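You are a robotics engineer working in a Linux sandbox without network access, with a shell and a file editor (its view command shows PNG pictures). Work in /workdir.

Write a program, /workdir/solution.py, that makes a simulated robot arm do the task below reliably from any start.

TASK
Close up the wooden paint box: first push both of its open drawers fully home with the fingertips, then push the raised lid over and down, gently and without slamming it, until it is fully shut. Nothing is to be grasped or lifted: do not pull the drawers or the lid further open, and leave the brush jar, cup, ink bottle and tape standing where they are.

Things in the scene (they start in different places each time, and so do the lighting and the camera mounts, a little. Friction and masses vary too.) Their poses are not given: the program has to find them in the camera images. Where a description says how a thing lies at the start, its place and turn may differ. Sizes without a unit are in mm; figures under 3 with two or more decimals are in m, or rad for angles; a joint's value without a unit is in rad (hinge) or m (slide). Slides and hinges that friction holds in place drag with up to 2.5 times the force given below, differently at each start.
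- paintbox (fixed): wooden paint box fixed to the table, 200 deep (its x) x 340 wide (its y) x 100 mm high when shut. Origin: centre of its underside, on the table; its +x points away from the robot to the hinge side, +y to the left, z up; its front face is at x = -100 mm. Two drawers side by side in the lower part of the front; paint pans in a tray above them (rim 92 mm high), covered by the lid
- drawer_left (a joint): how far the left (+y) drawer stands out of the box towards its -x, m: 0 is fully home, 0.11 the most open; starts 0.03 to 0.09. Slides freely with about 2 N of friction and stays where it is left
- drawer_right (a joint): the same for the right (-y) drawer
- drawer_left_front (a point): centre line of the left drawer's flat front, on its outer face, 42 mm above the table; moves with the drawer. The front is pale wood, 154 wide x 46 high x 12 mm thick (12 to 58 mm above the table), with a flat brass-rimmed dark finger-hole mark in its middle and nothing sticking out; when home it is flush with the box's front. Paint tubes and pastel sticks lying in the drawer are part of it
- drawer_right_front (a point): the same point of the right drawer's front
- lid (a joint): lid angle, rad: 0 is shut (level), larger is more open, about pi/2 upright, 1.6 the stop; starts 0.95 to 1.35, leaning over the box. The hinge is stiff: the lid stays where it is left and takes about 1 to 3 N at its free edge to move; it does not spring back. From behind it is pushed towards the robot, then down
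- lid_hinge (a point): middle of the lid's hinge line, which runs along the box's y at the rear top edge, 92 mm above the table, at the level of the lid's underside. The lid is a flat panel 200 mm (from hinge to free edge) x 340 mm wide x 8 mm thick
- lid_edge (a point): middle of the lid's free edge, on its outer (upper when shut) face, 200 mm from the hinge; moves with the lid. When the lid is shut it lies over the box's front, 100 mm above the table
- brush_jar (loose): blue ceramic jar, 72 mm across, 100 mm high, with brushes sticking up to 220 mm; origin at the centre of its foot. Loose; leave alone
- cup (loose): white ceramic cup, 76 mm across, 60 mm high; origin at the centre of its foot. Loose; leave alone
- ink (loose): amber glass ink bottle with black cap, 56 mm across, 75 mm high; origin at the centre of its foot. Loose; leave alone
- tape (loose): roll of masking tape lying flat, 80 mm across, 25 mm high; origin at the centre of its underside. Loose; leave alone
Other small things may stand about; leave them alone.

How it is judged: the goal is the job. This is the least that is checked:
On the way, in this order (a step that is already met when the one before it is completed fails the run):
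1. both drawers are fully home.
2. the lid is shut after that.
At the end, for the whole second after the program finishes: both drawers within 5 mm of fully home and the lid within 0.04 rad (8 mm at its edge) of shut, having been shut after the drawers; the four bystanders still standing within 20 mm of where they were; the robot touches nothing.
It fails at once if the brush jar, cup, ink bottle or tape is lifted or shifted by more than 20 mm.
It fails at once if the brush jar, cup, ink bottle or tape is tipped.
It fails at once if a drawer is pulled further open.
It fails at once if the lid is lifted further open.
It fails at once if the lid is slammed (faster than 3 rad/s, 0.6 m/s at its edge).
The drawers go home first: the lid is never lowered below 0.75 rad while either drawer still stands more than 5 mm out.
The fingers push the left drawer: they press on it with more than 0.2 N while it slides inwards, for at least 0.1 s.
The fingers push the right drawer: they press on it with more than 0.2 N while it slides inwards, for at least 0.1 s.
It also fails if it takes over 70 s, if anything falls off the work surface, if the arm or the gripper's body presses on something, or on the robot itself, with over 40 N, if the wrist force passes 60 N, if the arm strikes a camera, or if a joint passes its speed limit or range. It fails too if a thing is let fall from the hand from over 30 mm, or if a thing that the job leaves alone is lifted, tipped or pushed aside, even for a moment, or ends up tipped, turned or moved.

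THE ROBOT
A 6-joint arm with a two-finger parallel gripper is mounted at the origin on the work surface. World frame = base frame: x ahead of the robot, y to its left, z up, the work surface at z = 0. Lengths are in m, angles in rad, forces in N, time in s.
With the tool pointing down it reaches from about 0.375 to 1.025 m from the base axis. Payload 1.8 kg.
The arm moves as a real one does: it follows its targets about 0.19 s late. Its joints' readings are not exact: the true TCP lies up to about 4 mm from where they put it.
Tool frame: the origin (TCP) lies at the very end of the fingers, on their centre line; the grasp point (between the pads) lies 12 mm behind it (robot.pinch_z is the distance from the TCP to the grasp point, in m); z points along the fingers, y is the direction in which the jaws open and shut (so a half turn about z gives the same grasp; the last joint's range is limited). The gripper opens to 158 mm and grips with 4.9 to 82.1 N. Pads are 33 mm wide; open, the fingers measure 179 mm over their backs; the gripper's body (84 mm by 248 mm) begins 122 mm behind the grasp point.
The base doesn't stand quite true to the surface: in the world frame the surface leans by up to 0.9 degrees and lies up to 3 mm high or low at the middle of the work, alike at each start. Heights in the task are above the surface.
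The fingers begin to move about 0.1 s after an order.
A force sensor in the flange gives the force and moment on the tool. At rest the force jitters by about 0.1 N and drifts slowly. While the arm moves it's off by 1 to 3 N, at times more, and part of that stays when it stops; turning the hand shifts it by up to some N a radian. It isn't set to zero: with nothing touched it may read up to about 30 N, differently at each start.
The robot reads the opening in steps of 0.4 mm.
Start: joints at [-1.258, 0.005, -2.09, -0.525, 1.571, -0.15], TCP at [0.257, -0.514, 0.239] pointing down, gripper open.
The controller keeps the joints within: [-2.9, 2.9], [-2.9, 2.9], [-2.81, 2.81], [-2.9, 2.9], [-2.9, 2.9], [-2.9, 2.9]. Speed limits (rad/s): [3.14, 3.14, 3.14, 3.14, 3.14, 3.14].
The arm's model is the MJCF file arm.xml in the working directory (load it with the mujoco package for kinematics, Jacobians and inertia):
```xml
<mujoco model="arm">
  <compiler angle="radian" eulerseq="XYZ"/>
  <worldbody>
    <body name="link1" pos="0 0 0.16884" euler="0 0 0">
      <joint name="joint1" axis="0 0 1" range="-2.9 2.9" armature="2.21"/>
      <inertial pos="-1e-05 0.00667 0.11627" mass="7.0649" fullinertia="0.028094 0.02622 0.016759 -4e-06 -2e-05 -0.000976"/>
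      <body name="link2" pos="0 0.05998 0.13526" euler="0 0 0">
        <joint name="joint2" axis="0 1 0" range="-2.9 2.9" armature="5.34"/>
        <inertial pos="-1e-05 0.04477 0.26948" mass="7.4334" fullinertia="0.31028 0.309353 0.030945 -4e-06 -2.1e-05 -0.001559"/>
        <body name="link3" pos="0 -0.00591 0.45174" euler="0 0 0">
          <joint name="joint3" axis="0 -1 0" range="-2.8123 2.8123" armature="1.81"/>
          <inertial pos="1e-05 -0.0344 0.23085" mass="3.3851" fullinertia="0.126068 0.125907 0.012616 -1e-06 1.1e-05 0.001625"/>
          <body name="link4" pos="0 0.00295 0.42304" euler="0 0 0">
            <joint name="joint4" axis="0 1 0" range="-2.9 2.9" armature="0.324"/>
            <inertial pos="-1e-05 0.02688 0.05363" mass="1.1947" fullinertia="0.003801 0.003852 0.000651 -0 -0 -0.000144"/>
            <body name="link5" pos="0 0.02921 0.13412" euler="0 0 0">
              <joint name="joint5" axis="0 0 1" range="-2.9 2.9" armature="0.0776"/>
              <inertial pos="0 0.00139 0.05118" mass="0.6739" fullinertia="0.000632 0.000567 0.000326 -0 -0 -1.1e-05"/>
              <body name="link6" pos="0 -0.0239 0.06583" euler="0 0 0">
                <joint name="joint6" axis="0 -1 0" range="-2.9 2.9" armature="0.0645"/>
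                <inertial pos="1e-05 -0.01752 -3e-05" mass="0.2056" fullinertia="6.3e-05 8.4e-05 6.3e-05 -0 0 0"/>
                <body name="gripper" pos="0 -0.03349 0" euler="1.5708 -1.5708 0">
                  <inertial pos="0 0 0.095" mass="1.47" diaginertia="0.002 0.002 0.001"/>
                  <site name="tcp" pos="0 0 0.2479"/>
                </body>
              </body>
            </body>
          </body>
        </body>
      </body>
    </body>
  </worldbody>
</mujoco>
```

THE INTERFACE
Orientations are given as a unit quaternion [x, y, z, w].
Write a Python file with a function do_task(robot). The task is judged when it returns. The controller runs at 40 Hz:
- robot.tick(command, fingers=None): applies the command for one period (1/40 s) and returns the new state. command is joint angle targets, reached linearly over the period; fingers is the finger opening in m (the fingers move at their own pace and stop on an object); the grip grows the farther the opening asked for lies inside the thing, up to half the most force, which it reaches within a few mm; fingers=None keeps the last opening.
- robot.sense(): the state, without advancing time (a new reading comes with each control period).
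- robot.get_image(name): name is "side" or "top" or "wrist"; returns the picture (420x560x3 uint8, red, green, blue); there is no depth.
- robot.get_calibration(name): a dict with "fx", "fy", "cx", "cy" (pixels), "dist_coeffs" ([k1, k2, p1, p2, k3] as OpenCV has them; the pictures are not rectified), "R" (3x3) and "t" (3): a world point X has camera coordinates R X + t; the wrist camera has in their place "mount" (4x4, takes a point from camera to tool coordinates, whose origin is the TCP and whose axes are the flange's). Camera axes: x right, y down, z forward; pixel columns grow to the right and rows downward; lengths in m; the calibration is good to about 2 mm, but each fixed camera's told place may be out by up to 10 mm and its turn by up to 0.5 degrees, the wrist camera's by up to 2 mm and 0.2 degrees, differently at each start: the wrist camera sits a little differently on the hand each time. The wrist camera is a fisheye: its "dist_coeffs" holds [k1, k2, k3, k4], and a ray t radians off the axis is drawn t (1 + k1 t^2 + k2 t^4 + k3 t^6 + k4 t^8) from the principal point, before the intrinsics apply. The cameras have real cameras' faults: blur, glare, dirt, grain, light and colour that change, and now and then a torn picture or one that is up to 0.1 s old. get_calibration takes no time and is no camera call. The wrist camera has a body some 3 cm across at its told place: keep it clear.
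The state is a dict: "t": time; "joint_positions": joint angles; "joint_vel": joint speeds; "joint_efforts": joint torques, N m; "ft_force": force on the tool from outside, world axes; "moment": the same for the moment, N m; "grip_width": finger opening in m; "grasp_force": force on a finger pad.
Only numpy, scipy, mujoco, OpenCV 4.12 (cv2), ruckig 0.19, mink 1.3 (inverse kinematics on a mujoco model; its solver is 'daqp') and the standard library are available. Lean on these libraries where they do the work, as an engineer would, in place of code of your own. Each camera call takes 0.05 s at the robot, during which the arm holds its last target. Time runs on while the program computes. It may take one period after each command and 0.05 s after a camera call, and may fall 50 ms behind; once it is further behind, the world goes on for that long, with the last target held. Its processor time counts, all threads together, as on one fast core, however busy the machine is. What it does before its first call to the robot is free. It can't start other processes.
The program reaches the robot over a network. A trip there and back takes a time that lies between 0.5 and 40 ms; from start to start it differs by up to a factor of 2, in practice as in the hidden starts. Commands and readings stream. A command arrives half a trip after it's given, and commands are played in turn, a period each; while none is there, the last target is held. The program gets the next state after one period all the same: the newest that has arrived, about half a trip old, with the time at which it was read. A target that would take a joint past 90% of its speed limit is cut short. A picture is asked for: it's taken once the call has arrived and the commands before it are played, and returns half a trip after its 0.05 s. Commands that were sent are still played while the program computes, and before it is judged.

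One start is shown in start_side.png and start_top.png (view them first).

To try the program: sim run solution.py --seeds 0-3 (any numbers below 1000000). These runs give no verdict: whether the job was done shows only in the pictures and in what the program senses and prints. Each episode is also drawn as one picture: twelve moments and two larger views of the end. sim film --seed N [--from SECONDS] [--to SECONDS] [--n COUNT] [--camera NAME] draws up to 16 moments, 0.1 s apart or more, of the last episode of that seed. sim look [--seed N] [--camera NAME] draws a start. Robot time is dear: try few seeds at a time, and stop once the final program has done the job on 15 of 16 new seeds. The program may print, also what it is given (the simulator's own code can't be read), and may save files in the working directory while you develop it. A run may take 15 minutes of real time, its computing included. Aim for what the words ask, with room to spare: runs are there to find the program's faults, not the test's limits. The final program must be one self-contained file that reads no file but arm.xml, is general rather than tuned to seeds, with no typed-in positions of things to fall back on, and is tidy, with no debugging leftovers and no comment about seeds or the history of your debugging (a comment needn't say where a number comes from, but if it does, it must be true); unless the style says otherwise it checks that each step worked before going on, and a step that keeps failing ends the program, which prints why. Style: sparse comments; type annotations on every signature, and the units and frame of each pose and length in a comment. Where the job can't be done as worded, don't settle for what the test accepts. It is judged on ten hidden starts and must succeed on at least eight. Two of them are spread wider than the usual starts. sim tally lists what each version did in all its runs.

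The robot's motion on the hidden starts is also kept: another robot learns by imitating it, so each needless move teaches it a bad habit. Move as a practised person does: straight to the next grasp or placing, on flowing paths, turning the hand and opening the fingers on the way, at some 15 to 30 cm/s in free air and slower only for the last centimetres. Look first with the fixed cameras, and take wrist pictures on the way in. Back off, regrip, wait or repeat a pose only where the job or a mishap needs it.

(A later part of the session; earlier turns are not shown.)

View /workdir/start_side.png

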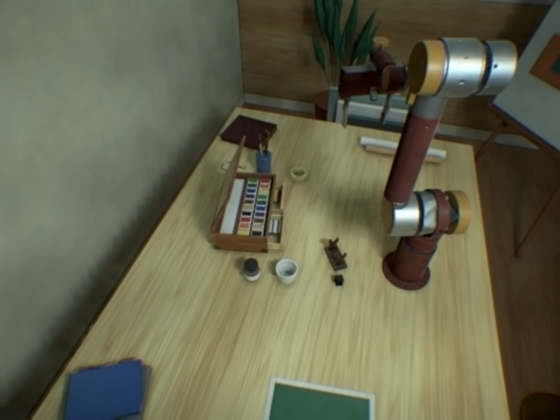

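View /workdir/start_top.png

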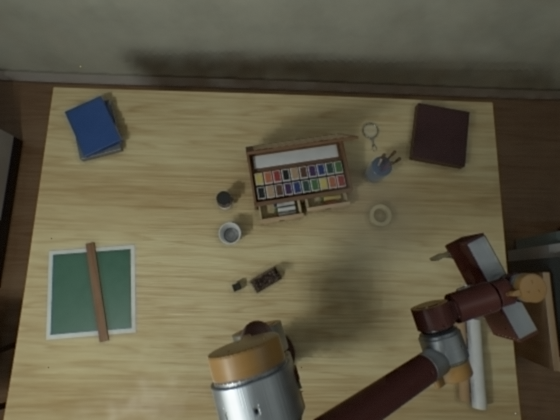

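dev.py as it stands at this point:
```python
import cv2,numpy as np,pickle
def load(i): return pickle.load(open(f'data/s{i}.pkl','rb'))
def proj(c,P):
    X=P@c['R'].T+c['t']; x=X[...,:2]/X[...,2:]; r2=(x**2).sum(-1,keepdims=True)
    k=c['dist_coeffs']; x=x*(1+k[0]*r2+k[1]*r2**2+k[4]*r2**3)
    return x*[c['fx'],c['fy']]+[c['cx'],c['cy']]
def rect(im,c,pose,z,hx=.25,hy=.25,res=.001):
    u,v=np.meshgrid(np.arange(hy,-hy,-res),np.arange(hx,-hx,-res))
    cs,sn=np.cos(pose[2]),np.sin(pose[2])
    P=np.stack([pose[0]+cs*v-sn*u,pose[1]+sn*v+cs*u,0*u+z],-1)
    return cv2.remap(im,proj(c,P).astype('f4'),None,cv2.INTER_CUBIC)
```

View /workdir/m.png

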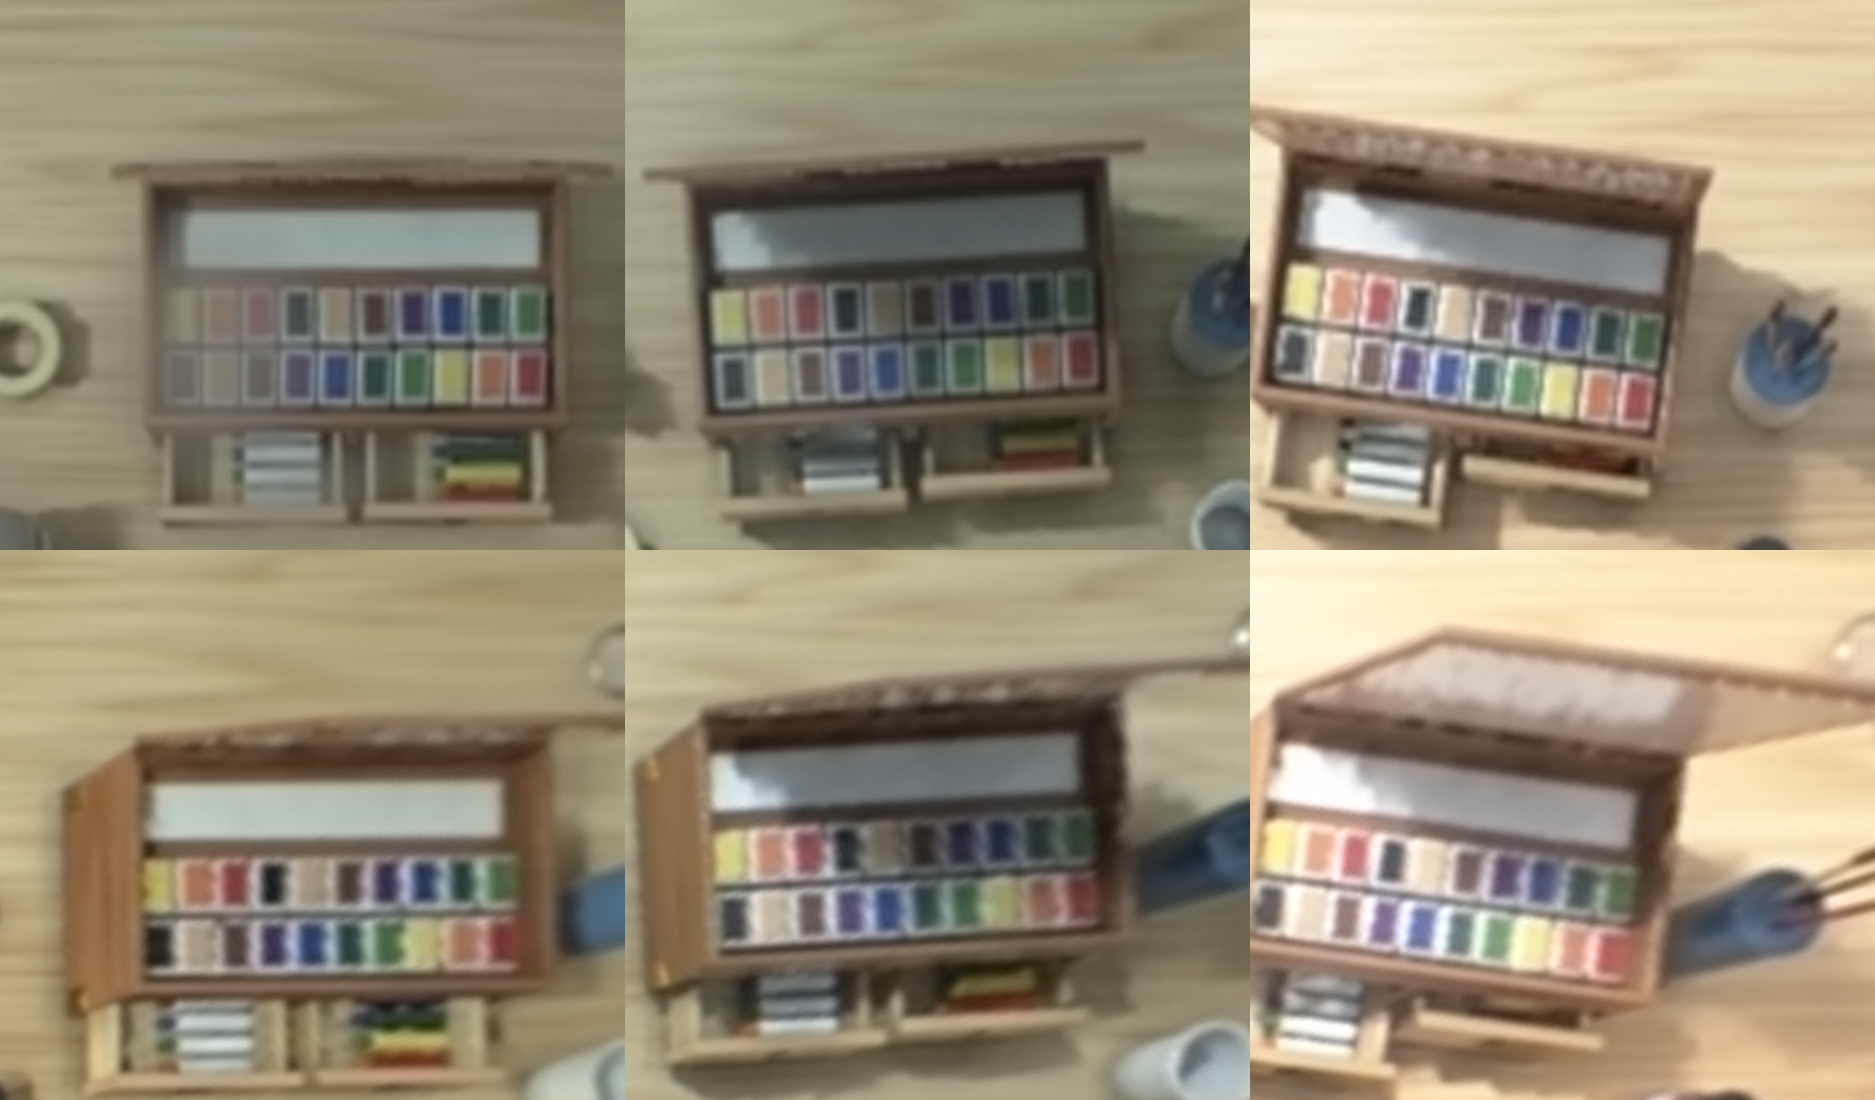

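```bash
cd /workdir; cat > explore.py <<'E'
import cv2,numpy as np,pickle,mujoco,mink
from scipy.spatial.transform import Rotation as Rot
def proj(c,P):
    X=P@c['R'].T+c['t']; x=X[...,:2]/X[...,2:]; r2=(x**2).sum(-1,keepdims=True)
    k=c['dist_coeffs']; x=x*(1+k[0]*r2+k[1]*r2**2+k[4]*r2**3)
    return x*[c['fx'],c['fy']]+[c['cx'],c['cy']]
COL=np.array([(215,205,90),(215,125,85),(190,60,70),(40,48,58),(205,175,130),(105,65,55),(80,50,120),(50,65,160),(40,95,85),(70,135,70)],'f4')
def pans(x,y):
    col=np.clip(np.floor(5-y/.031),0,9).astype(int); front=x<-.035
    return COL[(col+3*front)%10]
def chroma(im):
    l=np.log(im.astype('f4')+20); return np.dstack([l[...,0]-l[...,1],(l[...,0]+l[...,1])/2-l[...,2]])
def coarse(im,c):
    res=.005; xs=np.arange(.25,1.05,res); ys=np.arange(-.65,.65,res)
    X,Y=np.meshgrid(xs,ys,indexing='ij')
    g=chroma(cv2.remap(cv2.GaussianBlur(im,(0,0),.8),proj(c,np.dstack([X,Y,0*X+.078])).astype('f4'),None,1))
    best=(-1,)
    for yaw in np.arange(-1.1,1.1,.04):
        u,v=np.meshgrid(np.arange(-33,34)*res,np.arange(-33,34)*res,indexing='ij')
        x=np.cos(yaw)*u+np.sin(yaw)*v; y=-np.sin(yaw)*u+np.cos(yaw)*v
        m=(abs(x)<.05)&(abs(y)<.155); T=chroma(pans(x-.035,y)); T=(T-T[m].mean(0))*m[...,None]
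        s=cv2.matchTemplate(g,T.astype('f4'),cv2.TM_CCORR)/np.sqrt((T**2).sum())
        i,j=np.unravel_index(s.argmax(),s.shape)
        if s[i,j]>best[0]: best=(s[i,j],xs[i+33]+.035*np.cos(yaw),ys[j+33]+.035*np.sin(yaw),yaw)
    return np.array(best)
def do_task(robot):
    m=mujoco.MjModel.from_xml_path('arm.xml'); cf=mink.Configuration(m); task=mink.FrameTask('tcp','site',1,1)
    s=robot.sense(); cf.update(s['joint_positions']); T=cf.get_transform_frame_to_world('tcp','site').as_matrix(); print(T)
    out={'fixed':{n:(robot.get_image(n),robot.get_calibration(n)) for n in('top','side')},'w':[],'log':[],'wc':robot.get_calibration('wrist')}
    _,bx,by,yaw=coarse(*out['fixed']['top']); print(bx,by,yaw)
    Rb=Rot.from_euler('z',yaw).as_matrix(); o=np.array([bx,by,0])
    cur=np.r_[Rb.T@(T[:3,3]-o),0,np.arctan2(T[1,0],T[0,0])-yaw]
    def tick(p):
        M=np.eye(4); M[:3,:3]=Rb@Rot.from_euler('ZYX',[p[4],-p[3],np.pi]).as_matrix(); M[:3,3]=o+Rb@p[:3]
        task.set_target(mink.SE3.from_matrix(M))
        for _ in range(3): cf.integrate_inplace(mink.solve_ik(cf,[task],1,'daqp',1e-6),1)
        s=robot.tick(cf.q.copy(),.08); out['log'].append((p.copy(),cf.q.copy(),s)); return s
    def go(p,dur,pic=True):
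        nonlocal cur
        p=np.array(p,float)
        for u in np.linspace(0,1,int(dur*40)): tick(cur+(p-cur)*u**3*(10-15*u+6*u*u))
        cur=p
        if pic:
            for _ in range(20): s=tick(p)
            out['w'].append((robot.get_image('wrist'),s['joint_positions'],robot.get_image('side'),robot.get_image('top')))
    go([-.22,0,.30,.26,0],2.5); go([-.15,0.04,.2,.26,0],1); go([-.22,0,.15,.26,0],1); go([-.22,0,.03,.2,0],1)
    go([-.135,0,.03,.26,0],1.5)
    f0=robot.sense()['ft_force']
    while cur[0]<-.08:
        cur[0]+=.008/40; s=tick(cur)
        if (s['ft_force']-f0)@Rb[:,0]<-15: break
    go(cur,.1); go([-.13,0,.03,.26,0],.5,False); go([-.14,0,.15,.26,0],1)
    out['box']=(bx,by,yaw); pickle.dump(out,open('data/ex.pkl','wb'))
E
python -c "
from dev import *; from explore import *
import time
for i in range(20):
  d=load(i); t=time.time(); print(i,*[np.round(coarse(d[n][0],d[n+'_cal']),3) for n in ('top','side')],round(time.time()-t,2))
m=mujoco.MjModel.from_xml_path('arm.xml'); cf=mink.Configuration(m); cf.update(d['state']['joint_positions']); print(cf.get_transform_frame_to_world('tcp','site').as_matrix())
"
```

```text
0 [ 4.438  0.615 -0.037 -0.06 ] [ 6.042  0.6   -0.024  0.02 ] 0.67
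1 [ 5.646  0.624 -0.036 -0.18 ] [ 5.934  0.629 -0.021 -0.18 ] 0.7
2 [4.193 0.624 0.006 0.18 ] [ 5.682  0.629 -0.009  0.18 ] 1.01
3 [ 5.674  0.619 -0.013 -0.22 ] [ 6.21   0.624 -0.013 -0.22 ] 0.81
4 [ 5.596  0.589  0.014 -0.18 ] [ 6.168  0.595  0.025 -0.14 ] 0.8
5 [3.514 0.593 0.202 0.34 ] [6.044 0.598 0.202 0.34 ] 0.8
6 [ 5.894  0.629 -0.023 -0.22 ] [ 6.419  0.634 -0.023 -0.22 ] 0.67
7 [ 5.864  0.647  0.076 -0.42 ] [ 6.347  0.648  0.082 -0.38 ] 0.95
8 [5.708 0.614 0.081 0.18 ] [5.843 0.604 0.071 0.18 ] 0.78
9 [5.327 0.665 0.016 0.02 ] [5.668 0.65  0.036 0.02 ] 0.87
10 [ 4.352  0.599  0.026 -0.58 ] [ 6.051  0.624  0.026 -0.58 ] 0.7
11 [ 5.556e+00  6.400e-01 -3.000e-03  6.000e-02] [5.283 0.64  0.013 0.1  ] 0.85
12 [5.343 0.62  0.071 0.02 ] [6.261 0.625 0.071 0.02 ] 0.63
13 [3.775 0.569 0.221 0.18 ] [6.406 0.554 0.211 0.18 ] 0.79
14 [4.792 0.62  0.026 0.02 ] [5.461 0.63  0.016 0.02 ] 0.77
15 [ 4.428  0.621  0.159 -0.46 ] [ 6.391  0.616  0.159 -0.46 ] 0.62
16 [4.455 0.62  0.031 0.02 ] [4.908 0.635 0.026 0.02 ] 0.78
17 [ 6.042  0.618 -0.152 -0.34 ] [ 5.792  0.628 -0.17  -0.3  ] 0.76
18 [ 5.518  0.641 -0.022 -0.5  ] [ 5.705  0.646 -0.031 -0.46 ] 0.72
19 [ 5.249  0.614  0.069 -0.18 ] [ 4.59   0.609  0.079 -0.18 ] 0.65
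[[ 0.44741863 -0.89432231 -0.00204364  0.25665428]
 [-0.89429902 -0.44742194  0.00654726 -0.51218172]
 [-0.00676973 -0.00110174 -0.99997648  0.23706118]
 [ 0.          0.          0.          1.        ]]
```

```bash
cd /workdir; python -c "
from explore import *
m=mujoco.MjModel.from_xml_path('arm.xml'); cf=mink.Configuration(m); task=mink.FrameTask('tcp','site',1,1)
for r in (.33,.35,.375,.4,.43,.47,.5):
 for z in (.03,.3):
  for tilt in (-.2,0,.13,.26):
    cf.update(np.array([0,0,-2.1,-.5,1.57,0]))
    M=np.eye(4); M[:3,:3]=Rot.from_euler('ZYX',[0,-tilt,np.pi]).as_matrix(); M[:3,3]=(r,0,z); task.set_target(mink.SE3.from_matrix(M))
    for _ in range(100): cf.integrate_inplace(mink.solve_ik(cf,[task],1,'daqp',1e-4),.3)
    print(r,z,tilt,cf.q.round(2),np.abs(task.compute_error(cf)).max().round(3),cf.data.body('link4').xpos.round(3))
"; sim run explore.py --seeds 9
```

```text
0.33 0.03 -0.2 [-0.22  0.03 -2.7  -0.96  1.53 -0.22] 0.0 [0.193 0.015 0.368]
0.33 0.03 0 [-0.25  0.1  -2.81 -1.33  1.57 -0.25] 0.02 [0.151 0.021 0.342]
0.33 0.03 0.13 [-0.25  0.27 -2.81 -1.62  1.6  -0.24] 0.059 [0.155 0.02  0.317]
0.33 0.03 0.26 [-0.25  0.83 -2.81 -2.31  1.63 -0.24] 0.069 [0.14  0.023 0.238]
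0.33 0.3 -0.2 [-0.22 -0.55 -2.24  0.07  1.53 -0.22] 0.0 [0.193 0.015 0.638]
0.33 0.3 0 [-0.26 -0.74 -2.39 -0.08  1.57 -0.26] 0.0 [0.129 0.024 0.605]
0.33 0.3 0.13 [-0.3  -0.86 -2.48 -0.17  1.61 -0.3 ] 0.0 [0.092 0.031 0.578]
0.33 0.3 0.26 [-0.35 -1.   -2.57 -0.25  1.66 -0.34] 0.0 [0.059 0.039 0.547]
0.35 0.03 -0.2 [-0.21  0.07 -2.65 -0.96  1.53 -0.21] 0.0 [0.213 0.013 0.368]
0.35 0.03 0 [-0.25  0.14 -2.81 -1.38  1.57 -0.25] 0.003 [0.152 0.02  0.336]
0.35 0.03 0.13 [-0.25  0.3  -2.81 -1.66  1.6  -0.24] 0.041 [0.155 0.02  0.313]
0.35 0.03 0.26 [-0.25  0.71 -2.81 -2.19  1.63 -0.24] 0.06 [0.147 0.022 0.254]
0.35 0.3 -0.2 [-0.21 -0.49 -2.21  0.04  1.53 -0.21] 0.0 [0.213 0.013 0.638]
0.35 0.3 0 [-0.25 -0.67 -2.37 -0.13  1.57 -0.25] 0.0 [0.149 0.021 0.605]
0.35 0.3 0.13 [-0.28 -0.79 -2.47 -0.23  1.61 -0.28] 0.0 [0.112 0.027 0.578]
0.35 0.3 0.26 [-0.32 -0.92 -2.56 -0.33  1.65 -0.31] 0.0 [0.078 0.034 0.546]
0.375 0.03 -0.2 [-0.2   0.12 -2.59 -0.94  1.53 -0.2 ] 0.0 [0.238 0.01  0.368]
0.375 0.03 0 [-0.23  0.17 -2.76 -1.36  1.57 -0.23] 0.0 [0.174 0.018 0.335]
0.375 0.03 0.13 [-0.25  0.32 -2.81 -1.69  1.6  -0.24] 0.018 [0.156 0.02  0.309]
0.375 0.03 0.26 [-0.25  0.63 -2.81 -2.12  1.63 -0.24] 0.042 [0.15  0.021 0.265]
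0.375 0.3 -0.2 [-0.2  -0.42 -2.18  0.01  1.53 -0.2 ] 0.0 [0.238 0.01  0.638]
0.375 0.3 0 [-0.23 -0.59 -2.34 -0.18  1.57 -0.23] 0.0 [0.174 0.018 0.605]
0.375 0.3 0.13 [-0.26 -0.7  -2.44 -0.3   1.6  -0.26] 0.0 [0.136 0.023 0.578]
0.375 0.3 0.26 [-0.3  -0.81 -2.55 -0.41  1.65 -0.29] 0.0 [0.103 0.028 0.546]
0.4 0.03 -0.2 [-0.19  0.16 -2.53 -0.93  1.53 -0.18] 0.0 [0.263 0.008 0.368]
0.4 0.03 0 [-0.22  0.2  -2.7  -1.33  1.57 -0.22] 0.0 [0.198 0.015 0.335]
0.4 0.03 0.13 [-0.24  0.34 -2.8  -1.69  1.6  -0.24] 0.0 [0.161 0.019 0.308]
0.4 0.03 0.26 [-0.25  0.59 -2.81 -2.08  1.63 -0.24] 0.022 [0.152 0.02  0.271]
0.4 0.3 -0.2 [-0.19 -0.36 -2.14 -0.02  1.53 -0.18] 0.0 [0.263 0.008 0.638]
0.4 0.3 0 [-0.22 -0.51 -2.3  -0.22  1.57 -0.22] 0.0 [0.198 0.015 0.605]
0.4 0.3 0.13 [-0.24 -0.61 -2.41 -0.35  1.6  -0.24] 0.0 [0.161 0.019 0.578]
0.4 0.3 0.26 [-0.27 -0.71 -2.52 -0.49  1.64 -0.26] 0.0 [0.127 0.024 0.545]
0.43 0.03 -0.2 [-0.18  0.21 -2.46 -0.9   1.54 -0.17] 0.0 [0.292 0.006 0.368]
0.43 0.03 0 [-0.2   0.24 -2.63 -1.3   1.57 -0.2 ] 0.0 [0.228 0.011 0.335]
0.43 0.03 0.13 [-0.22  0.34 -2.73 -1.63  1.6  -0.22] 0.0 [0.191 0.015 0.307]
0.43 0.03 0.26 [-0.25  0.55 -2.8  -2.04  1.63 -0.24] 0.0 [0.157 0.019 0.275]
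0.43 0.3 -0.2 [-0.18 -0.28 -2.09 -0.04  1.54 -0.17] 0.0 [0.292 0.006 0.638]
0.43 0.3 0 [-0.2  -0.43 -2.26 -0.26  1.57 -0.2 ] 0.0 [0.228 0.011 0.605]
0.43 0.3 0.13 [-0.22 -0.52 -2.37 -0.41  1.6  -0.22] 0.0 [0.191 0.015 0.577]
0.43 0.3 0.26 [-0.25 -0.6  -2.49 -0.57  1.63 -0.24] 0.0 [0.157 0.019 0.545]
0.47 0.03 -0.2 [-0.16  0.28 -2.36 -0.87  1.54 -0.16] 0.0 [0.332 0.003 0.368]
0.47 0.03 0 [-0.18  0.29 -2.53 -1.25  1.57 -0.18] 0.0 [0.268 0.008 0.335]
0.47 0.03 0.13 [-0.2   0.37 -2.63 -1.55  1.6  -0.2 ] 0.0 [0.23  0.011 0.307]
0.47 0.03 0.26 [-0.22  0.52 -2.71 -1.91  1.63 -0.21] 0.0 [0.196 0.014 0.275]
0.47 0.3 -0.2 [-0.16 -0.18 -2.01 -0.07  1.54 -0.16] 0.0 [0.332 0.003 0.638]
0.47 0.3 0 [-0.18 -0.32 -2.2  -0.31  1.57 -0.18] 0.0 [0.268 0.008 0.605]
0.47 0.3 0.13 [-0.2  -0.4  -2.31 -0.47  1.6  -0.2 ] 0.0 [0.23  0.011 0.577]
0.47 0.3 0.26 [-0.22 -0.46 -2.43 -0.65  1.63 -0.21] 0.0 [0.196 0.014 0.545]
0.5 0.03 -0.2 [-0.15  0.32 -2.29 -0.84  1.54 -0.15] 0.0 [0.362 0.001 0.368]
0.5 0.03 0 [-0.17  0.33 -2.46 -1.22  1.57 -0.17] 0.0 [0.298 0.006 0.335]
0.5 0.03 0.13 [-0.19  0.39 -2.56 -1.5   1.6  -0.19] 0.0 [0.26  0.008 0.307]
0.5 0.03 0.26 [-0.21  0.51 -2.63 -1.83  1.62 -0.2 ] 0.0 [0.226 0.011 0.275]
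0.5 0.3 -0.2 [-0.15 -0.11 -1.95 -0.08  1.54 -0.15] 0.0 [0.362 0.001 0.638]
0.5 0.3 0 [-0.17 -0.24 -2.14 -0.33  1.57 -0.17] 0.0 [0.298 0.006 0.605]
0.5 0.3 0.13 [-0.19 -0.31 -2.26 -0.51  1.6  -0.19] 0.0 [0.26  0.008 0.577]
0.5 0.3 0.26 [-0.21 -0.37 -2.38 -0.7   1.62 -0.2 ] 0.0 [0.226 0.011 0.545]
seed 9: stopped at 7.76 s: the force at the wrist passed 60 N (7.76 s, 0.09 s of it while the program computed)
  peaks (forces smoothed over 0.04 s; joint_speed as a share of its limit): {'wrist_N': 60.64, 'joint_speed': 0.39}
  printed:
    [[ 0.44741782 -0.89432269 -0.00205396  0.25665768]
     [-0.89429932 -0.44742118  0.00655767 -0.51218464]
     [-0.00678365 -0.00109716 -0.99997639  0.23708619]
     [ 0.          0.          0.          1.        ]]
    0.6649930002333305 0.01569995333426726 0.020000000000000906
seed 9 drawn, picture: /workdir/pics/film_21_9.png
1 run
```

View /workdir/pics/film_21_9.png

```bash
cd /workdir; ls -la data/ex.pkl; sim film --seed 9 --from 6.3 --to 7.8 --n 6 --camera side
```

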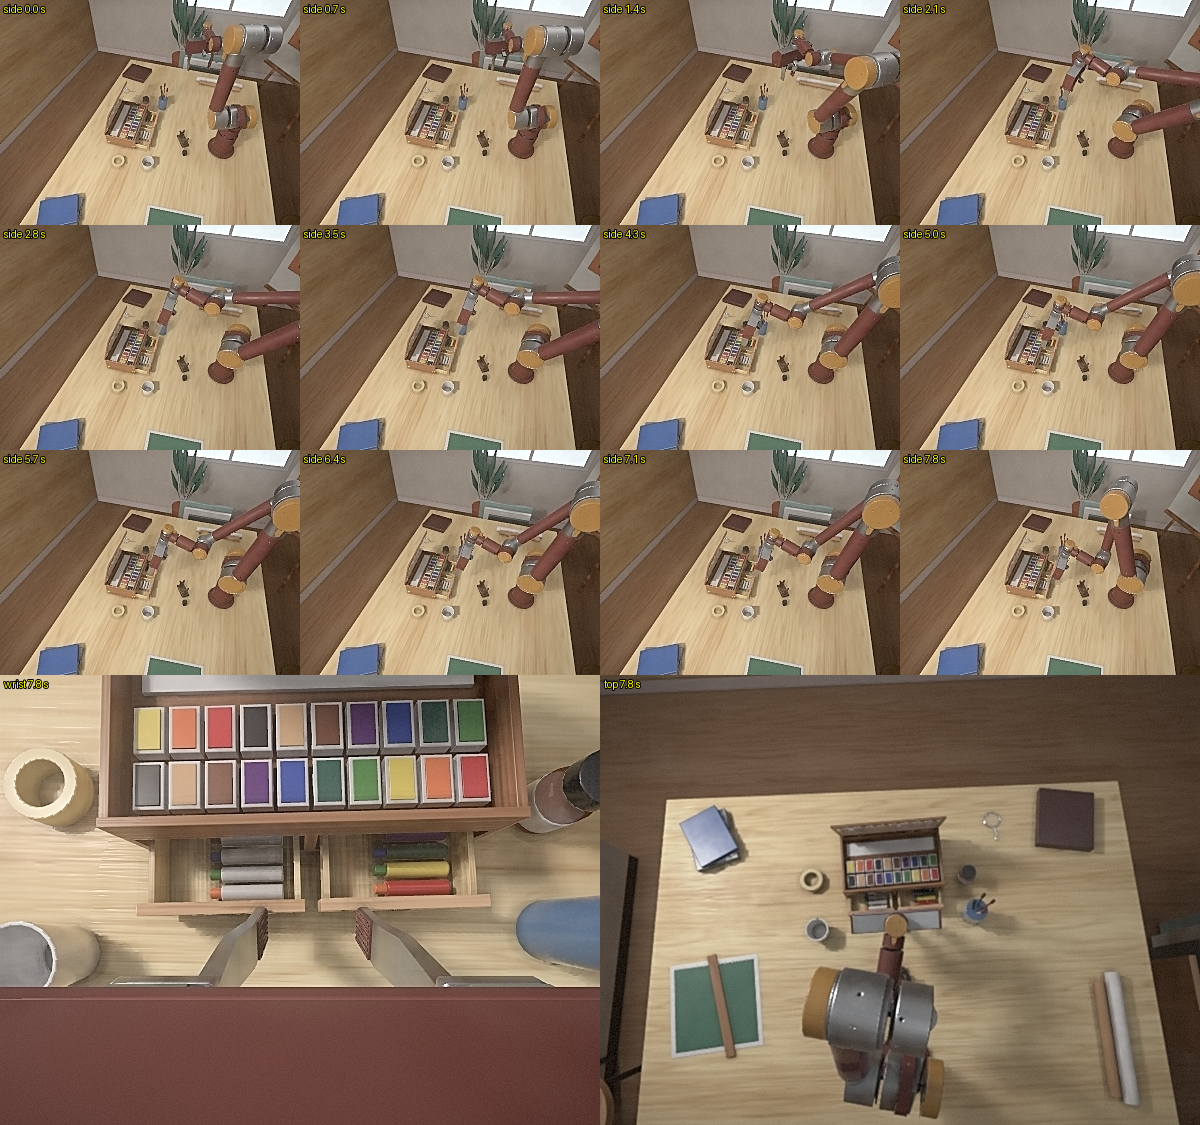

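```text
picture: /workdir/pics/part_0_9.png
ls: cannot access 'data/ex.pkl': No such file or directory
```

```bash
cd /workdir; python - <<'E'
s=open('explore.py').read()
s=s.replace("go([-.22,0,.15,.26,0],1); go([-.22,0,.03,.2,0],1)","go([-.24,0,.15,.1,0],1); go([-.245,0,.03,.1,0],1)")
s=s.replace("go([-.135,0,.03,.26,0],1.5)","go([-.145,0,.03,.26,0],1.5)")
s=s.replace("robot.get_image('top')))\n","robot.get_image('top')))\n            out['box']=(bx,by,yaw); pickle.dump(out,open('data/ex.pkl','wb'))\n")
s=s.replace(".008/40",".006/40").replace("<-15","<-8").replace("go([-.13,0,.03,.26,0],.5,False); go([-.14,0,.15,.26,0],1)","go([-.145,0,.03,.26,0],.5,False); go([-.145,0,.15,.26,0],1)")
open('explore.py','w').write(s)
E
sim run explore.py --seeds 9; python -c "
from explore import *
o=pickle.load(open('data/ex.pkl','rb')); w=[x[0] for x in o['w']]; w+= [w[0]*0]*(9-len(w))
cv2.imwrite('m.png',np.vstack([np.hstack(w[i*3:i*3+3]) for i in range(3)])[...,::-1])
m=mujoco.MjModel.from_xml_path('arm.xml'); cf=mink.Configuration(m)
bx,by,yaw=o['box'];Rb=Rot.from_euler('z',yaw).as_matrix()
f0=o['log'][0][2]['ft_force']
for k,(p,q,s) in enumerate(o['log']):
  cf.update(s['joint_positions']); x=Rb.T@(cf.data.site('tcp').xpos-[bx,by,0])
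  if k%8==0 or k>len(o['log'])-125 and k<len(o['log'])-70: print(k,round(s['t'],3),(p[:3]*1000).round(1),(x*1000).round(1),(Rb.T@(s['ft_force']-f0)).round(1))
"
```

View /workdir/m.png

```text
seed 9: ran (17.42 s, 0.09 s of it while the program computed)
  peaks (forces smoothed over 0.04 s; joint_speed as a share of its limit): {'wrist_N': 19.93, 'joint_speed': 0.37}
  printed:
    [[ 0.44741782 -0.89432269 -0.00205396  0.25665768]
     [-0.89429932 -0.44742118  0.00655767 -0.51218464]
     [-0.00678365 -0.00109716 -0.99997639  0.23708619]
     [ 0.          0.          0.          1.        ]]
    0.6649930002333305 0.01569995333426726 0.020000000000000906
seed 9 drawn, picture: /workdir/pics/film_22_9.png
1 run
0 0.225 [-418.8 -519.6  237.1] [-418.8 -519.7  237.2] [0. 0. 0.]
8 0.425 [-417.9 -517.2  237.4] [-418.4 -520.7  239. ] [ 0.  -0.9 -0.6]
16 0.625 [-412.3 -502.7  239.1] [-418.8 -516.3  238.3] [-1.  -0.7 -1.7]
24 0.825 [-399.8 -469.9  243.1] [-411.8 -498.7  240. ] [-0.3 -0.6 -0.7]
32 1.025 [-380.  -418.2  249.4] [-397.5 -463.3  244.5] [ 0.1 -0.4 -0.8]
40 1.225 [-354.3 -351.   257.5] [-376.6 -410.5  251.8] [-0.3  0.9 -1.3]
48 1.425 [-325.  -274.6  266.8] [-348.8 -345.1  262.8] [-0.9  0.2 -0.7]
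56 1.625 [-295.2 -196.6  276.2] [-319.3 -268.8  272.1] [-0.9  0.4 -0.7]
64 1.825 [-267.9 -125.1  284.9] [-289.6 -192.1  281.4] [0.  0.5 0.2]
72 2.025 [-245.6  -67.   291.9] [-265.5 -120.9  287.1] [-0.2  1.8 -0.4]
80 2.225 [-230.3  -27.   296.7] [-244.9  -64.7  295.3] [-0.   2.9  1. ]
88 2.425 [-222.3   -6.   299.3] [-233.3  -25.8  296.4] [-1.1  2.8 -0.9]
96 2.625 [-2.201e+02 -1.000e-01  3.000e+02] [-224.8   -6.5  299.5] [-0.4  2.5 -0.1]
104 2.825 [-220.    0.  300.] [-221.2   -1.1  299.7] [-1.   2.5 -0.4]
112 3.025 [-220.    0.  300.] [-220.3   -0.4  299.8] [-0.5  3.  -0.1]
120 3.375 [-220.    0.  300.] [-2.2e+02 -1.0e-01  3.0e+02] [-0.6  2.9 -0.8]
128 3.575 [-215.7    2.5  293.8] [-2.194e+02  1.000e-01  3.000e+02] [-0.7  3.  -1.1]
136 3.775 [-196.5   13.4  266.5] [-208.8    4.3  295.5] [-1.1  1.4  0.5]
144 3.975 [-170.4   28.4  229.1] [-188.8   15.5  266.4] [-1.2  2.3  0. ]
152 4.175 [-153.    38.3  204.3] [-165.1   29.4  230.2] [-0.8  3.1  0.4]
160 4.375 [-150.   40.  200.] [-151.3   38.3  206.7] [-0.7  3.7 -0.9]
168 4.575 [-150.   40.  200.] [-148.3   40.   202.4] [-0.8  3.   0.3]
176 4.775 [-150.   40.  200.] [-149.2   40.   201.2] [-0.6  2.1  0.5]
184 5.133 [-150.8   39.6  199.5] [-149.9   40.   200.2] [-1.   2.7  0.6]
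192 5.333 [-165.6   33.1  191.3] [-151.9   40.2  198.2] [0.2 2.1 0.2]
200 5.533 [-197.2   19.   173.8] [-170.4   32.9  187.6] [-0.5  2.9  0.7]
208 5.733 [-227.4    5.6  157. ] [-201.    17.7  171.5] [ 0.3  1.1 -0.3]
216 5.933 [-2.396e+02  2.000e-01  1.502e+02] [-227.6    5.6  156.9] [-1.2  2.6 -0.4]
224 6.133 [-240.    0.  150.] [-237.9    0.7  151.3] [-0.5  2.7 -0.3]
232 6.333 [-240.    0.  150.] [-2.395e+02  1.000e-01  1.503e+02] [-0.3  2.  -1. ]
240 6.692 [-240.    0.  150.] [-2.399e+02  1.000e-01  1.500e+02] [ 0.1  2.1 -0.8]
248 6.892 [-240.3    0.   142.6] [-2.403e+02  1.000e-01  1.497e+02] [ 0.4  1.9 -0.7]
256 7.092 [-241.7    0.   109.8] [-2.397e+02  2.000e-01  1.395e+02] [0.4 2.8 1.1]
264 7.292 [-243.5    0.    64.9] [-240.1   -0.3  105.4] [-0.1  2.1  0.1]
272 7.492 [-244.8    0.    35.2] [-242.    -0.6   62.8] [-1.5  1.9 -1. ]
280 7.692 [-245.    0.   30.] [-244.1   -0.5   36.1] [-0.5  2.5 -1.1]
288 7.892 [-245.    0.   30.] [-243.7   -0.6   31.2] [-0.6  2.7 -0.7]
296 8.092 [-245.    0.   30.] [-244.2   -0.4   30.8] [-0.8  2.1 -0.9]
304 8.45 [-244.7    0.    30. ] [-2.449e+02 -2.000e-01  3.010e+01] [-1.   2.5 -0.8]
312 8.65 [-238.9    0.    30. ] [-244.7   -0.3   29.8] [-1.6  2.8 -0.5]
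320 8.85 [-223.2    0.    30. ] [-239.8   -0.9   28.7] [-1.1  2.8 -0.9]
328 9.05 [-199.8    0.    30. ] [-221.4   -1.8   29.4] [-4.9  1.6  1.9]
336 9.25 [-175.    0.   30.] [-199.1   -1.3   28.7] [-7.5  2.3  3.7]
344 9.45 [-155.8    0.    30. ] [-175.6   -0.7   28.2] [-7.  3.  3.]
352 9.65 [-146.4    0.    30. ] [-157.8   -0.2   27.9] [-6.4  3.9  2.4]
360 9.85 [-145.    0.   30.] [-149.3   -0.    27.7] [-5.7  4.   2.7]
368 10.05 [-145.    0.   30.] [-147.5    0.    27.7] [-6.3  4.4  1.6]
376 10.25 [-145.    0.   30.] [-1.473e+02  1.000e-01  2.770e+01] [-6.2  4.1  1.5]
384 10.6 [-144.2    0.    30. ] [-147.2    0.    27.7] [-6.3  4.2  1.5]
392 10.8 [-143.    0.   30.] [-146.4    0.    27.8] [-6.   4.1 -0.3]
400 11.0 [-141.8    0.    30. ] [-1.453e+02  1.000e-01  2.780e+01] [-6.   4.3 -2.1]
408 11.2 [-140.6    0.    30. ] [-1.442e+02  1.000e-01  2.790e+01] [-6.2  3.9 -3.9]
416 11.4 [-139.4    0.    30. ] [-1.43e+02  1.00e-01  2.79e+01] [-6.3  3.9 -3.2]
424 11.6 [-138.2    0.    30. ] [-141.8    0.2   27.8] [-6.5  3.6 -3.4]
432 11.8 [-137.    0.   30.] [-140.6    0.2   27.9] [-6.7  4.1 -3.7]
440 12.0 [-135.8    0.    30. ] [-139.4    0.2   27.9] [-6.3  3.2 -3.5]
448 12.2 [-134.6    0.    30. ] [-138.2    0.3   27.8] [-6.2  3.8 -3.3]
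456 12.4 [-133.4    0.    30. ] [-137.     0.3   27.8] [-6.   4.  -3.2]
464 12.6 [-132.2    0.    30. ] [-135.7    0.3   27.9] [-5.8  3.7 -3.2]
469 12.725 [-131.5    0.    30. ] [-135.     0.3   27.9] [-6.4  3.6 -2.7]
470 12.75 [-131.3    0.    30. ] [-134.9    0.3   27.9] [-6.1  3.6 -2.8]
471 12.775 [-131.2    0.    30. ] [-134.7    0.4   27.9] [-6.3  3.4 -2.8]
472 12.8 [-131.    0.   30.] [-134.6    0.4   27.8] [-6.8  3.8 -2.9]
473 12.825 [-130.9    0.    30. ] [-134.4    0.3   27.9] [-6.7  3.6 -2.8]
474 12.85 [-130.7    0.    30. ] [-134.3    0.3   27.8] [-6.6  3.5 -3.1]
475 12.875 [-130.6    0.    30. ] [-134.1    0.4   27.9] [-6.3  3.5 -2.8]
476 12.9 [-130.4    0.    30. ] [-134.     0.4   27.9] [-6.4  3.4 -2.4]
477 12.925 [-130.3    0.    30. ] [-133.8    0.4   27.9] [-6.1  3.2 -2.7]
478 12.95 [-130.1    0.    30. ] [-133.7    0.4   27.8] [-7.2  3.5 -1.9]
479 12.975 [-130.    0.   30.] [-133.7    0.4   27.8] [-8.1  3.5 -1.3]
480 13.0 [-129.8    0.    30. ] [-133.6    0.4   27.8] [-8.7  3.2 -0.7]
481 13.025 [-129.7    0.    30. ] [-133.6    0.4   27.8] [-9.3  3.1  0.1]
482 13.05 [-129.5    0.    30. ] [-133.6    0.4   27.7] [-10.1   3.2   0.8]
483 13.075 [-129.4    0.    30. ] [-133.5    0.4   27.8] [-10.5   3.3   1.4]
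484 13.1 [-129.2    0.    30. ] [-133.5    0.4   27.7] [-11.3   3.3   1.8]
485 13.125 [-129.1    0.    30. ] [-133.5    0.4   27.7] [-11.8   2.9   2.9]
486 13.15 [-128.9    0.    30. ] [-133.5    0.4   27.7] [-12.8   2.9   3.3]
487 13.175 [-128.8    0.    30. ] [-133.4    0.4   27.7] [-13.5   2.5   3.9]
488 13.2 [-128.6    0.    30. ] [-133.4    0.4   27.7] [-14.2   2.6   4.8]
489 13.225 [-128.6    0.    30. ] [-133.4    0.4   27.7] [-14.9   2.2   5.1]
490 13.25 [-128.6    0.    30. ] [-133.3    0.4   27.6] [-15.9   2.1   5.6]
491 13.275 [-128.6    0.    30. ] [-133.3    0.4   27.6] [-16.4   2.4   6.3]
492 13.3 [-128.6    0.    30. ] [-133.3    0.4   27.6] [-17.1   2.1   7.1]
493 13.325 [-128.6    0.    30. ] [-133.3    0.4   27.6] [-17.3   2.2   7.5]
494 13.35 [-128.6    0.    30. ] [-133.2    0.4   27.6] [-18.    2.1   7.9]
495 13.375 [-128.6    0.    30. ] [-133.2    0.4   27.6] [-18.2   1.8   8. ]
496 13.4 [-128.6    0.    30. ] [-133.3    0.4   27.6] [-18.6   2.    8.3]
497 13.425 [-128.6    0.    30. ] [-133.2    0.4   27.6] [-18.8   2.2   8.7]
498 13.45 [-128.6    0.    30. ] [-133.2    0.4   27.6] [-18.7   2.1   8.7]
499 13.475 [-128.6    0.    30. ] [-133.2    0.4   27.6] [-19.2   2.2   8.7]
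500 13.5 [-128.6    0.    30. ] [-133.2    0.4   27.6] [-18.8   1.7   8.6]
501 13.525 [-128.6    0.    30. ] [-133.2    0.4   27.6] [-18.9   1.8   8.8]
502 13.55 [-128.6    0.    30. ] [-133.2    0.4   27.6] [-18.9   2.1   8.9]
503 13.575 [-128.6    0.    30. ] [-133.2    0.4   27.6] [-19.    2.    8.9]
504 13.6 [-128.6    0.    30. ] [-133.2    0.4   27.6] [-19.1   1.8   9.1]
505 13.625 [-128.6    0.    30. ] [-133.2    0.4   27.6] [-19.3   1.8   9.1]
506 13.65 [-128.6    0.    30. ] [-133.2    0.4   27.6] [-19.    2.2   8.9]
507 13.675 [-128.6    0.    30. ] [-133.2    0.4   27.6] [-19.    1.7   8.8]
508 13.7 [-128.6    0.    30. ] [-133.2    0.4   27.6] [-19.2   2.    8.9]
509 13.725 [-128.6    0.    30. ] [-133.2    0.4   27.6] [-19.4   2.    8.9]
510 13.75 [-128.6    0.    30. ] [-133.2    0.4   27.6] [-18.9   1.8   9.1]
511 13.775 [-128.6    0.    30. ] [-133.2    0.4   27.6] [-19.1   2.    9.1]
512 13.8 [-128.6    0.    30. ] [-133.2    0.4   27.6] [-19.2   2.    9.2]
513 13.983 [-128.6    0.    30. ] [-133.2    0.4   27.6] [-19.1   1.8   8.8]
514 14.008 [-128.7    0.    30. ] [-133.2    0.4   27.6] [-19.1   1.8   8.8]
515 14.033 [-128.8    0.    30. ] [-133.2    0.4   27.6] [-18.9   1.9   9. ]
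516 14.058 [-129.2    0.    30. ] [-133.2    0.4   27.6] [-19.2   1.7   9.1]
517 14.083 [-129.7    0.    30. ] [-133.2    0.4   27.6] [-19.1   2.    9.1]
518 14.108 [-130.6    0.    30. ] [-133.2    0.4   27.6] [-19.2   1.9   8.8]
519 14.133 [-131.7    0.    30. ] [-133.2    0.4   27.6] [-19.1   1.9   8.9]
520 14.158 [-133.    0.   30.] [-133.2    0.4   27.6] [-19.2   1.9   9. ]
521 14.183 [-134.4    0.    30. ] [-133.2    0.4   27.6] [-19.    1.6   8.8]
522 14.208 [-136.    0.   30.] [-133.2    0.4   27.6] [-19.1   1.7   8.8]
528 14.358 [-143.9    0.    30. ] [-134.     0.5   28.2] [-0.7  1.5 -2.2]
536 14.558 [-145.     0.    30.5] [-143.     2.3   27.4] [-0.3  3.1 -0.7]
544 14.758 [-145.     0.    46.8] [-143.5    1.    33. ] [-1.1  2.3 -0.6]
552 14.958 [-145.     0.    87.1] [-144.2    0.2   53.2] [-0.4  2.7 -1.9]
560 15.158 [-145.     0.   129.2] [-147.     0.8   91.1] [-0.2  1.4 -1.1]
568 15.358 [-145.     0.   148.9] [-146.8    0.8  129.7] [ 0.   2.8 -0.2]
576 15.558 [-145.    0.  150.] [-147.5    1.   146.5] [-0.5  2.2 -0. ]
584 15.758 [-145.    0.  150.] [-146.6    0.7  148.5] [-0.4  2.2 -0.6]
592 15.958 [-145.    0.  150.] [-145.6    0.2  149.2] [ 0.   2.9 -0.6]
```

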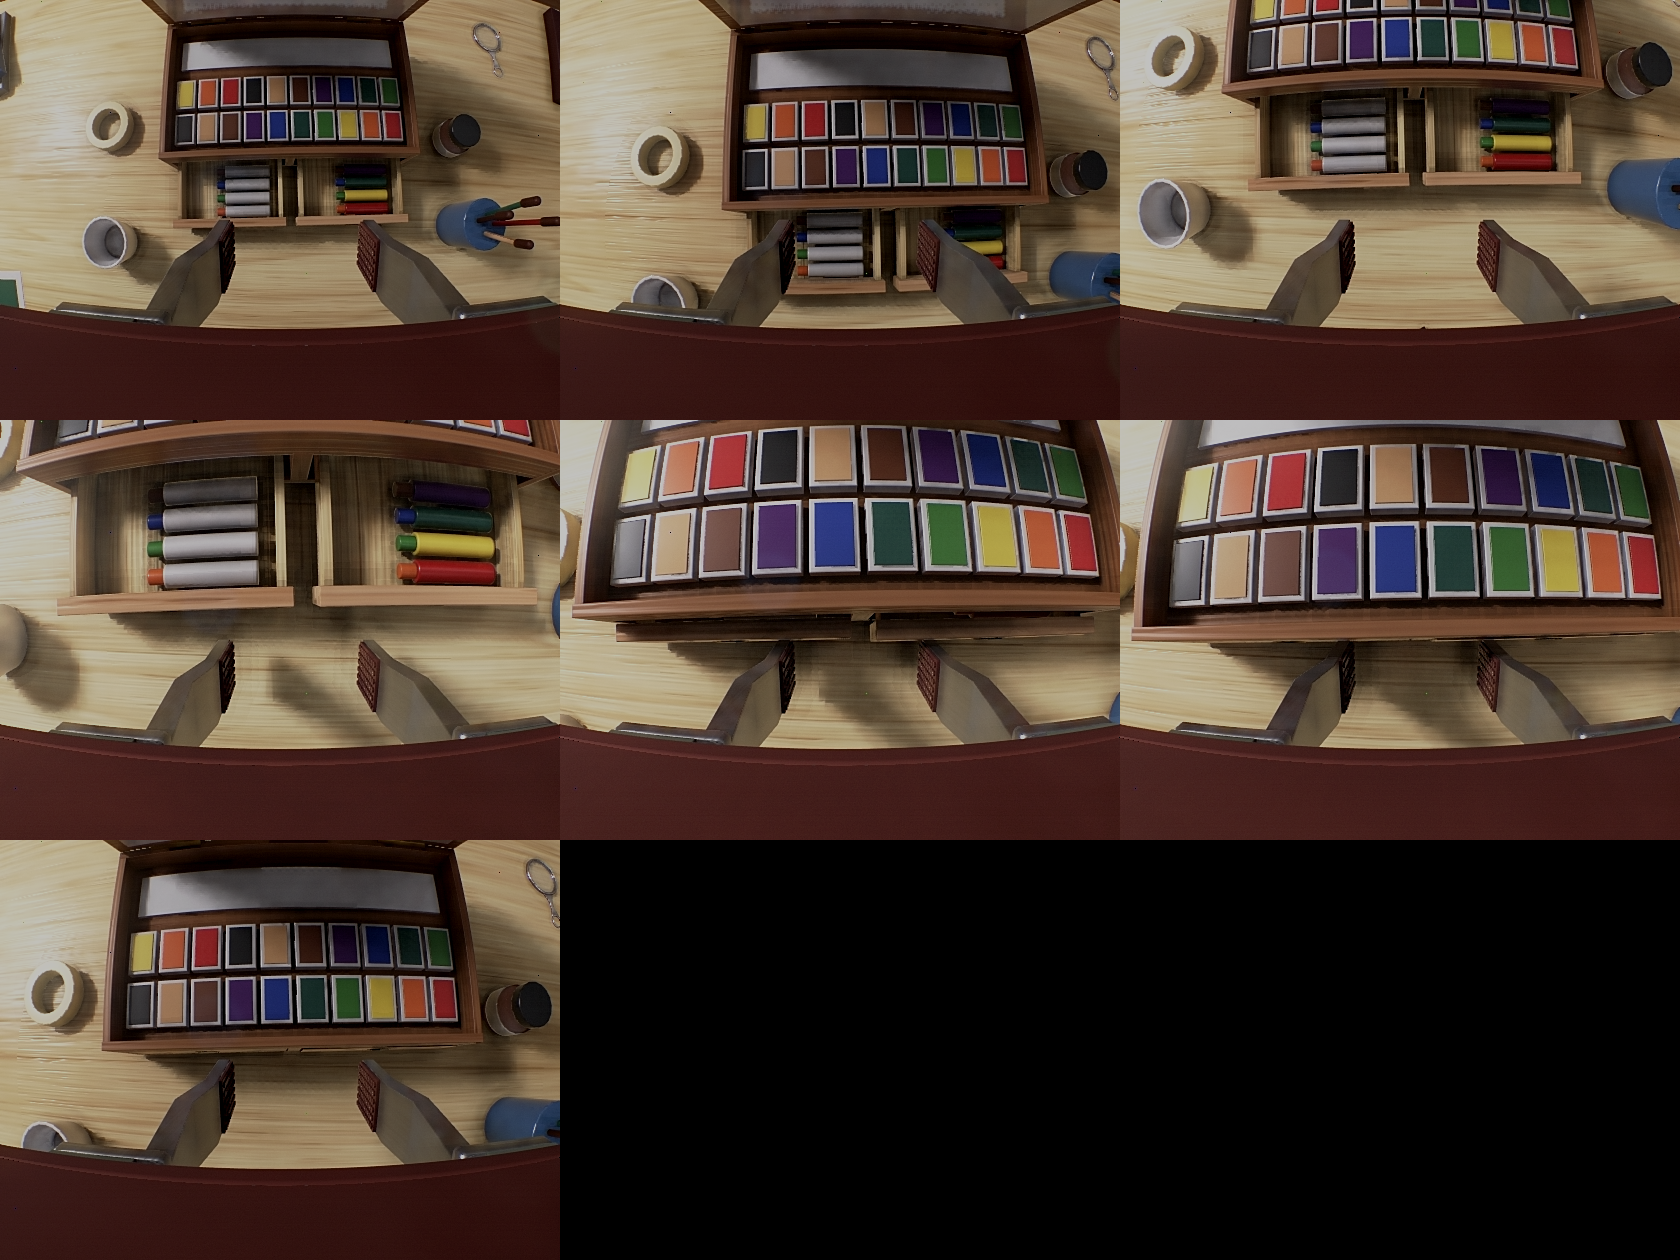

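```bash
cd /workdir; cat > geo.py <<'E'
from explore import *
from scipy.optimize import least_squares
o=pickle.load(open('data/ex.pkl','rb')); wc=o['wc']
m=mujoco.MjModel.from_xml_path('arm.xml'); cf=mink.Configuration(m)
def wproj(T,P):
    X=(P-T[:3,3])@T[:3,:3]; r=np.hypot(X[...,0],X[...,1]); t=np.arctan2(r,X[...,2]); d=t*(1+wc['dist_coeffs'][0]*t*t)/r
    return np.stack([X[...,0]*d*wc['fx']+wc['cx'],X[...,1]*d*wc['fy']+wc['cy']],-1)
Ts=[]
for w in o['w']:
    cf.update(w[1]); Ts.append(cf.get_transform_frame_to_world('tcp','site').as_matrix()@wc['mount'])
def rect(k,pose,z,res=.0005):
    u,v=np.meshgrid(np.arange(.2,-.2,-res),np.arange(.11,-.21,-res))
    cs,sn=np.cos(pose[2]),np.sin(pose[2])
    P=np.stack([pose[0]+cs*v-sn*u,pose[1]+sn*v+cs*u,0*u+z],-1)
    return cv2.remap(o['w'][k][0],wproj(Ts[k],P).astype('f4'),None,cv2.INTER_CUBIC)
if __name__=='__main__':
    pose=(.65,.025,.02)
    ims=[rect(k,pose,z) for k,z in((0,.08),(1,.08),(6,.08),(5,.08))]
    cv2.imwrite('m.png',np.vstack([np.hstack(ims[:2]),np.hstack(ims[2:])])[...,::-1])
E
python geo.py
```

View /workdir/m.png

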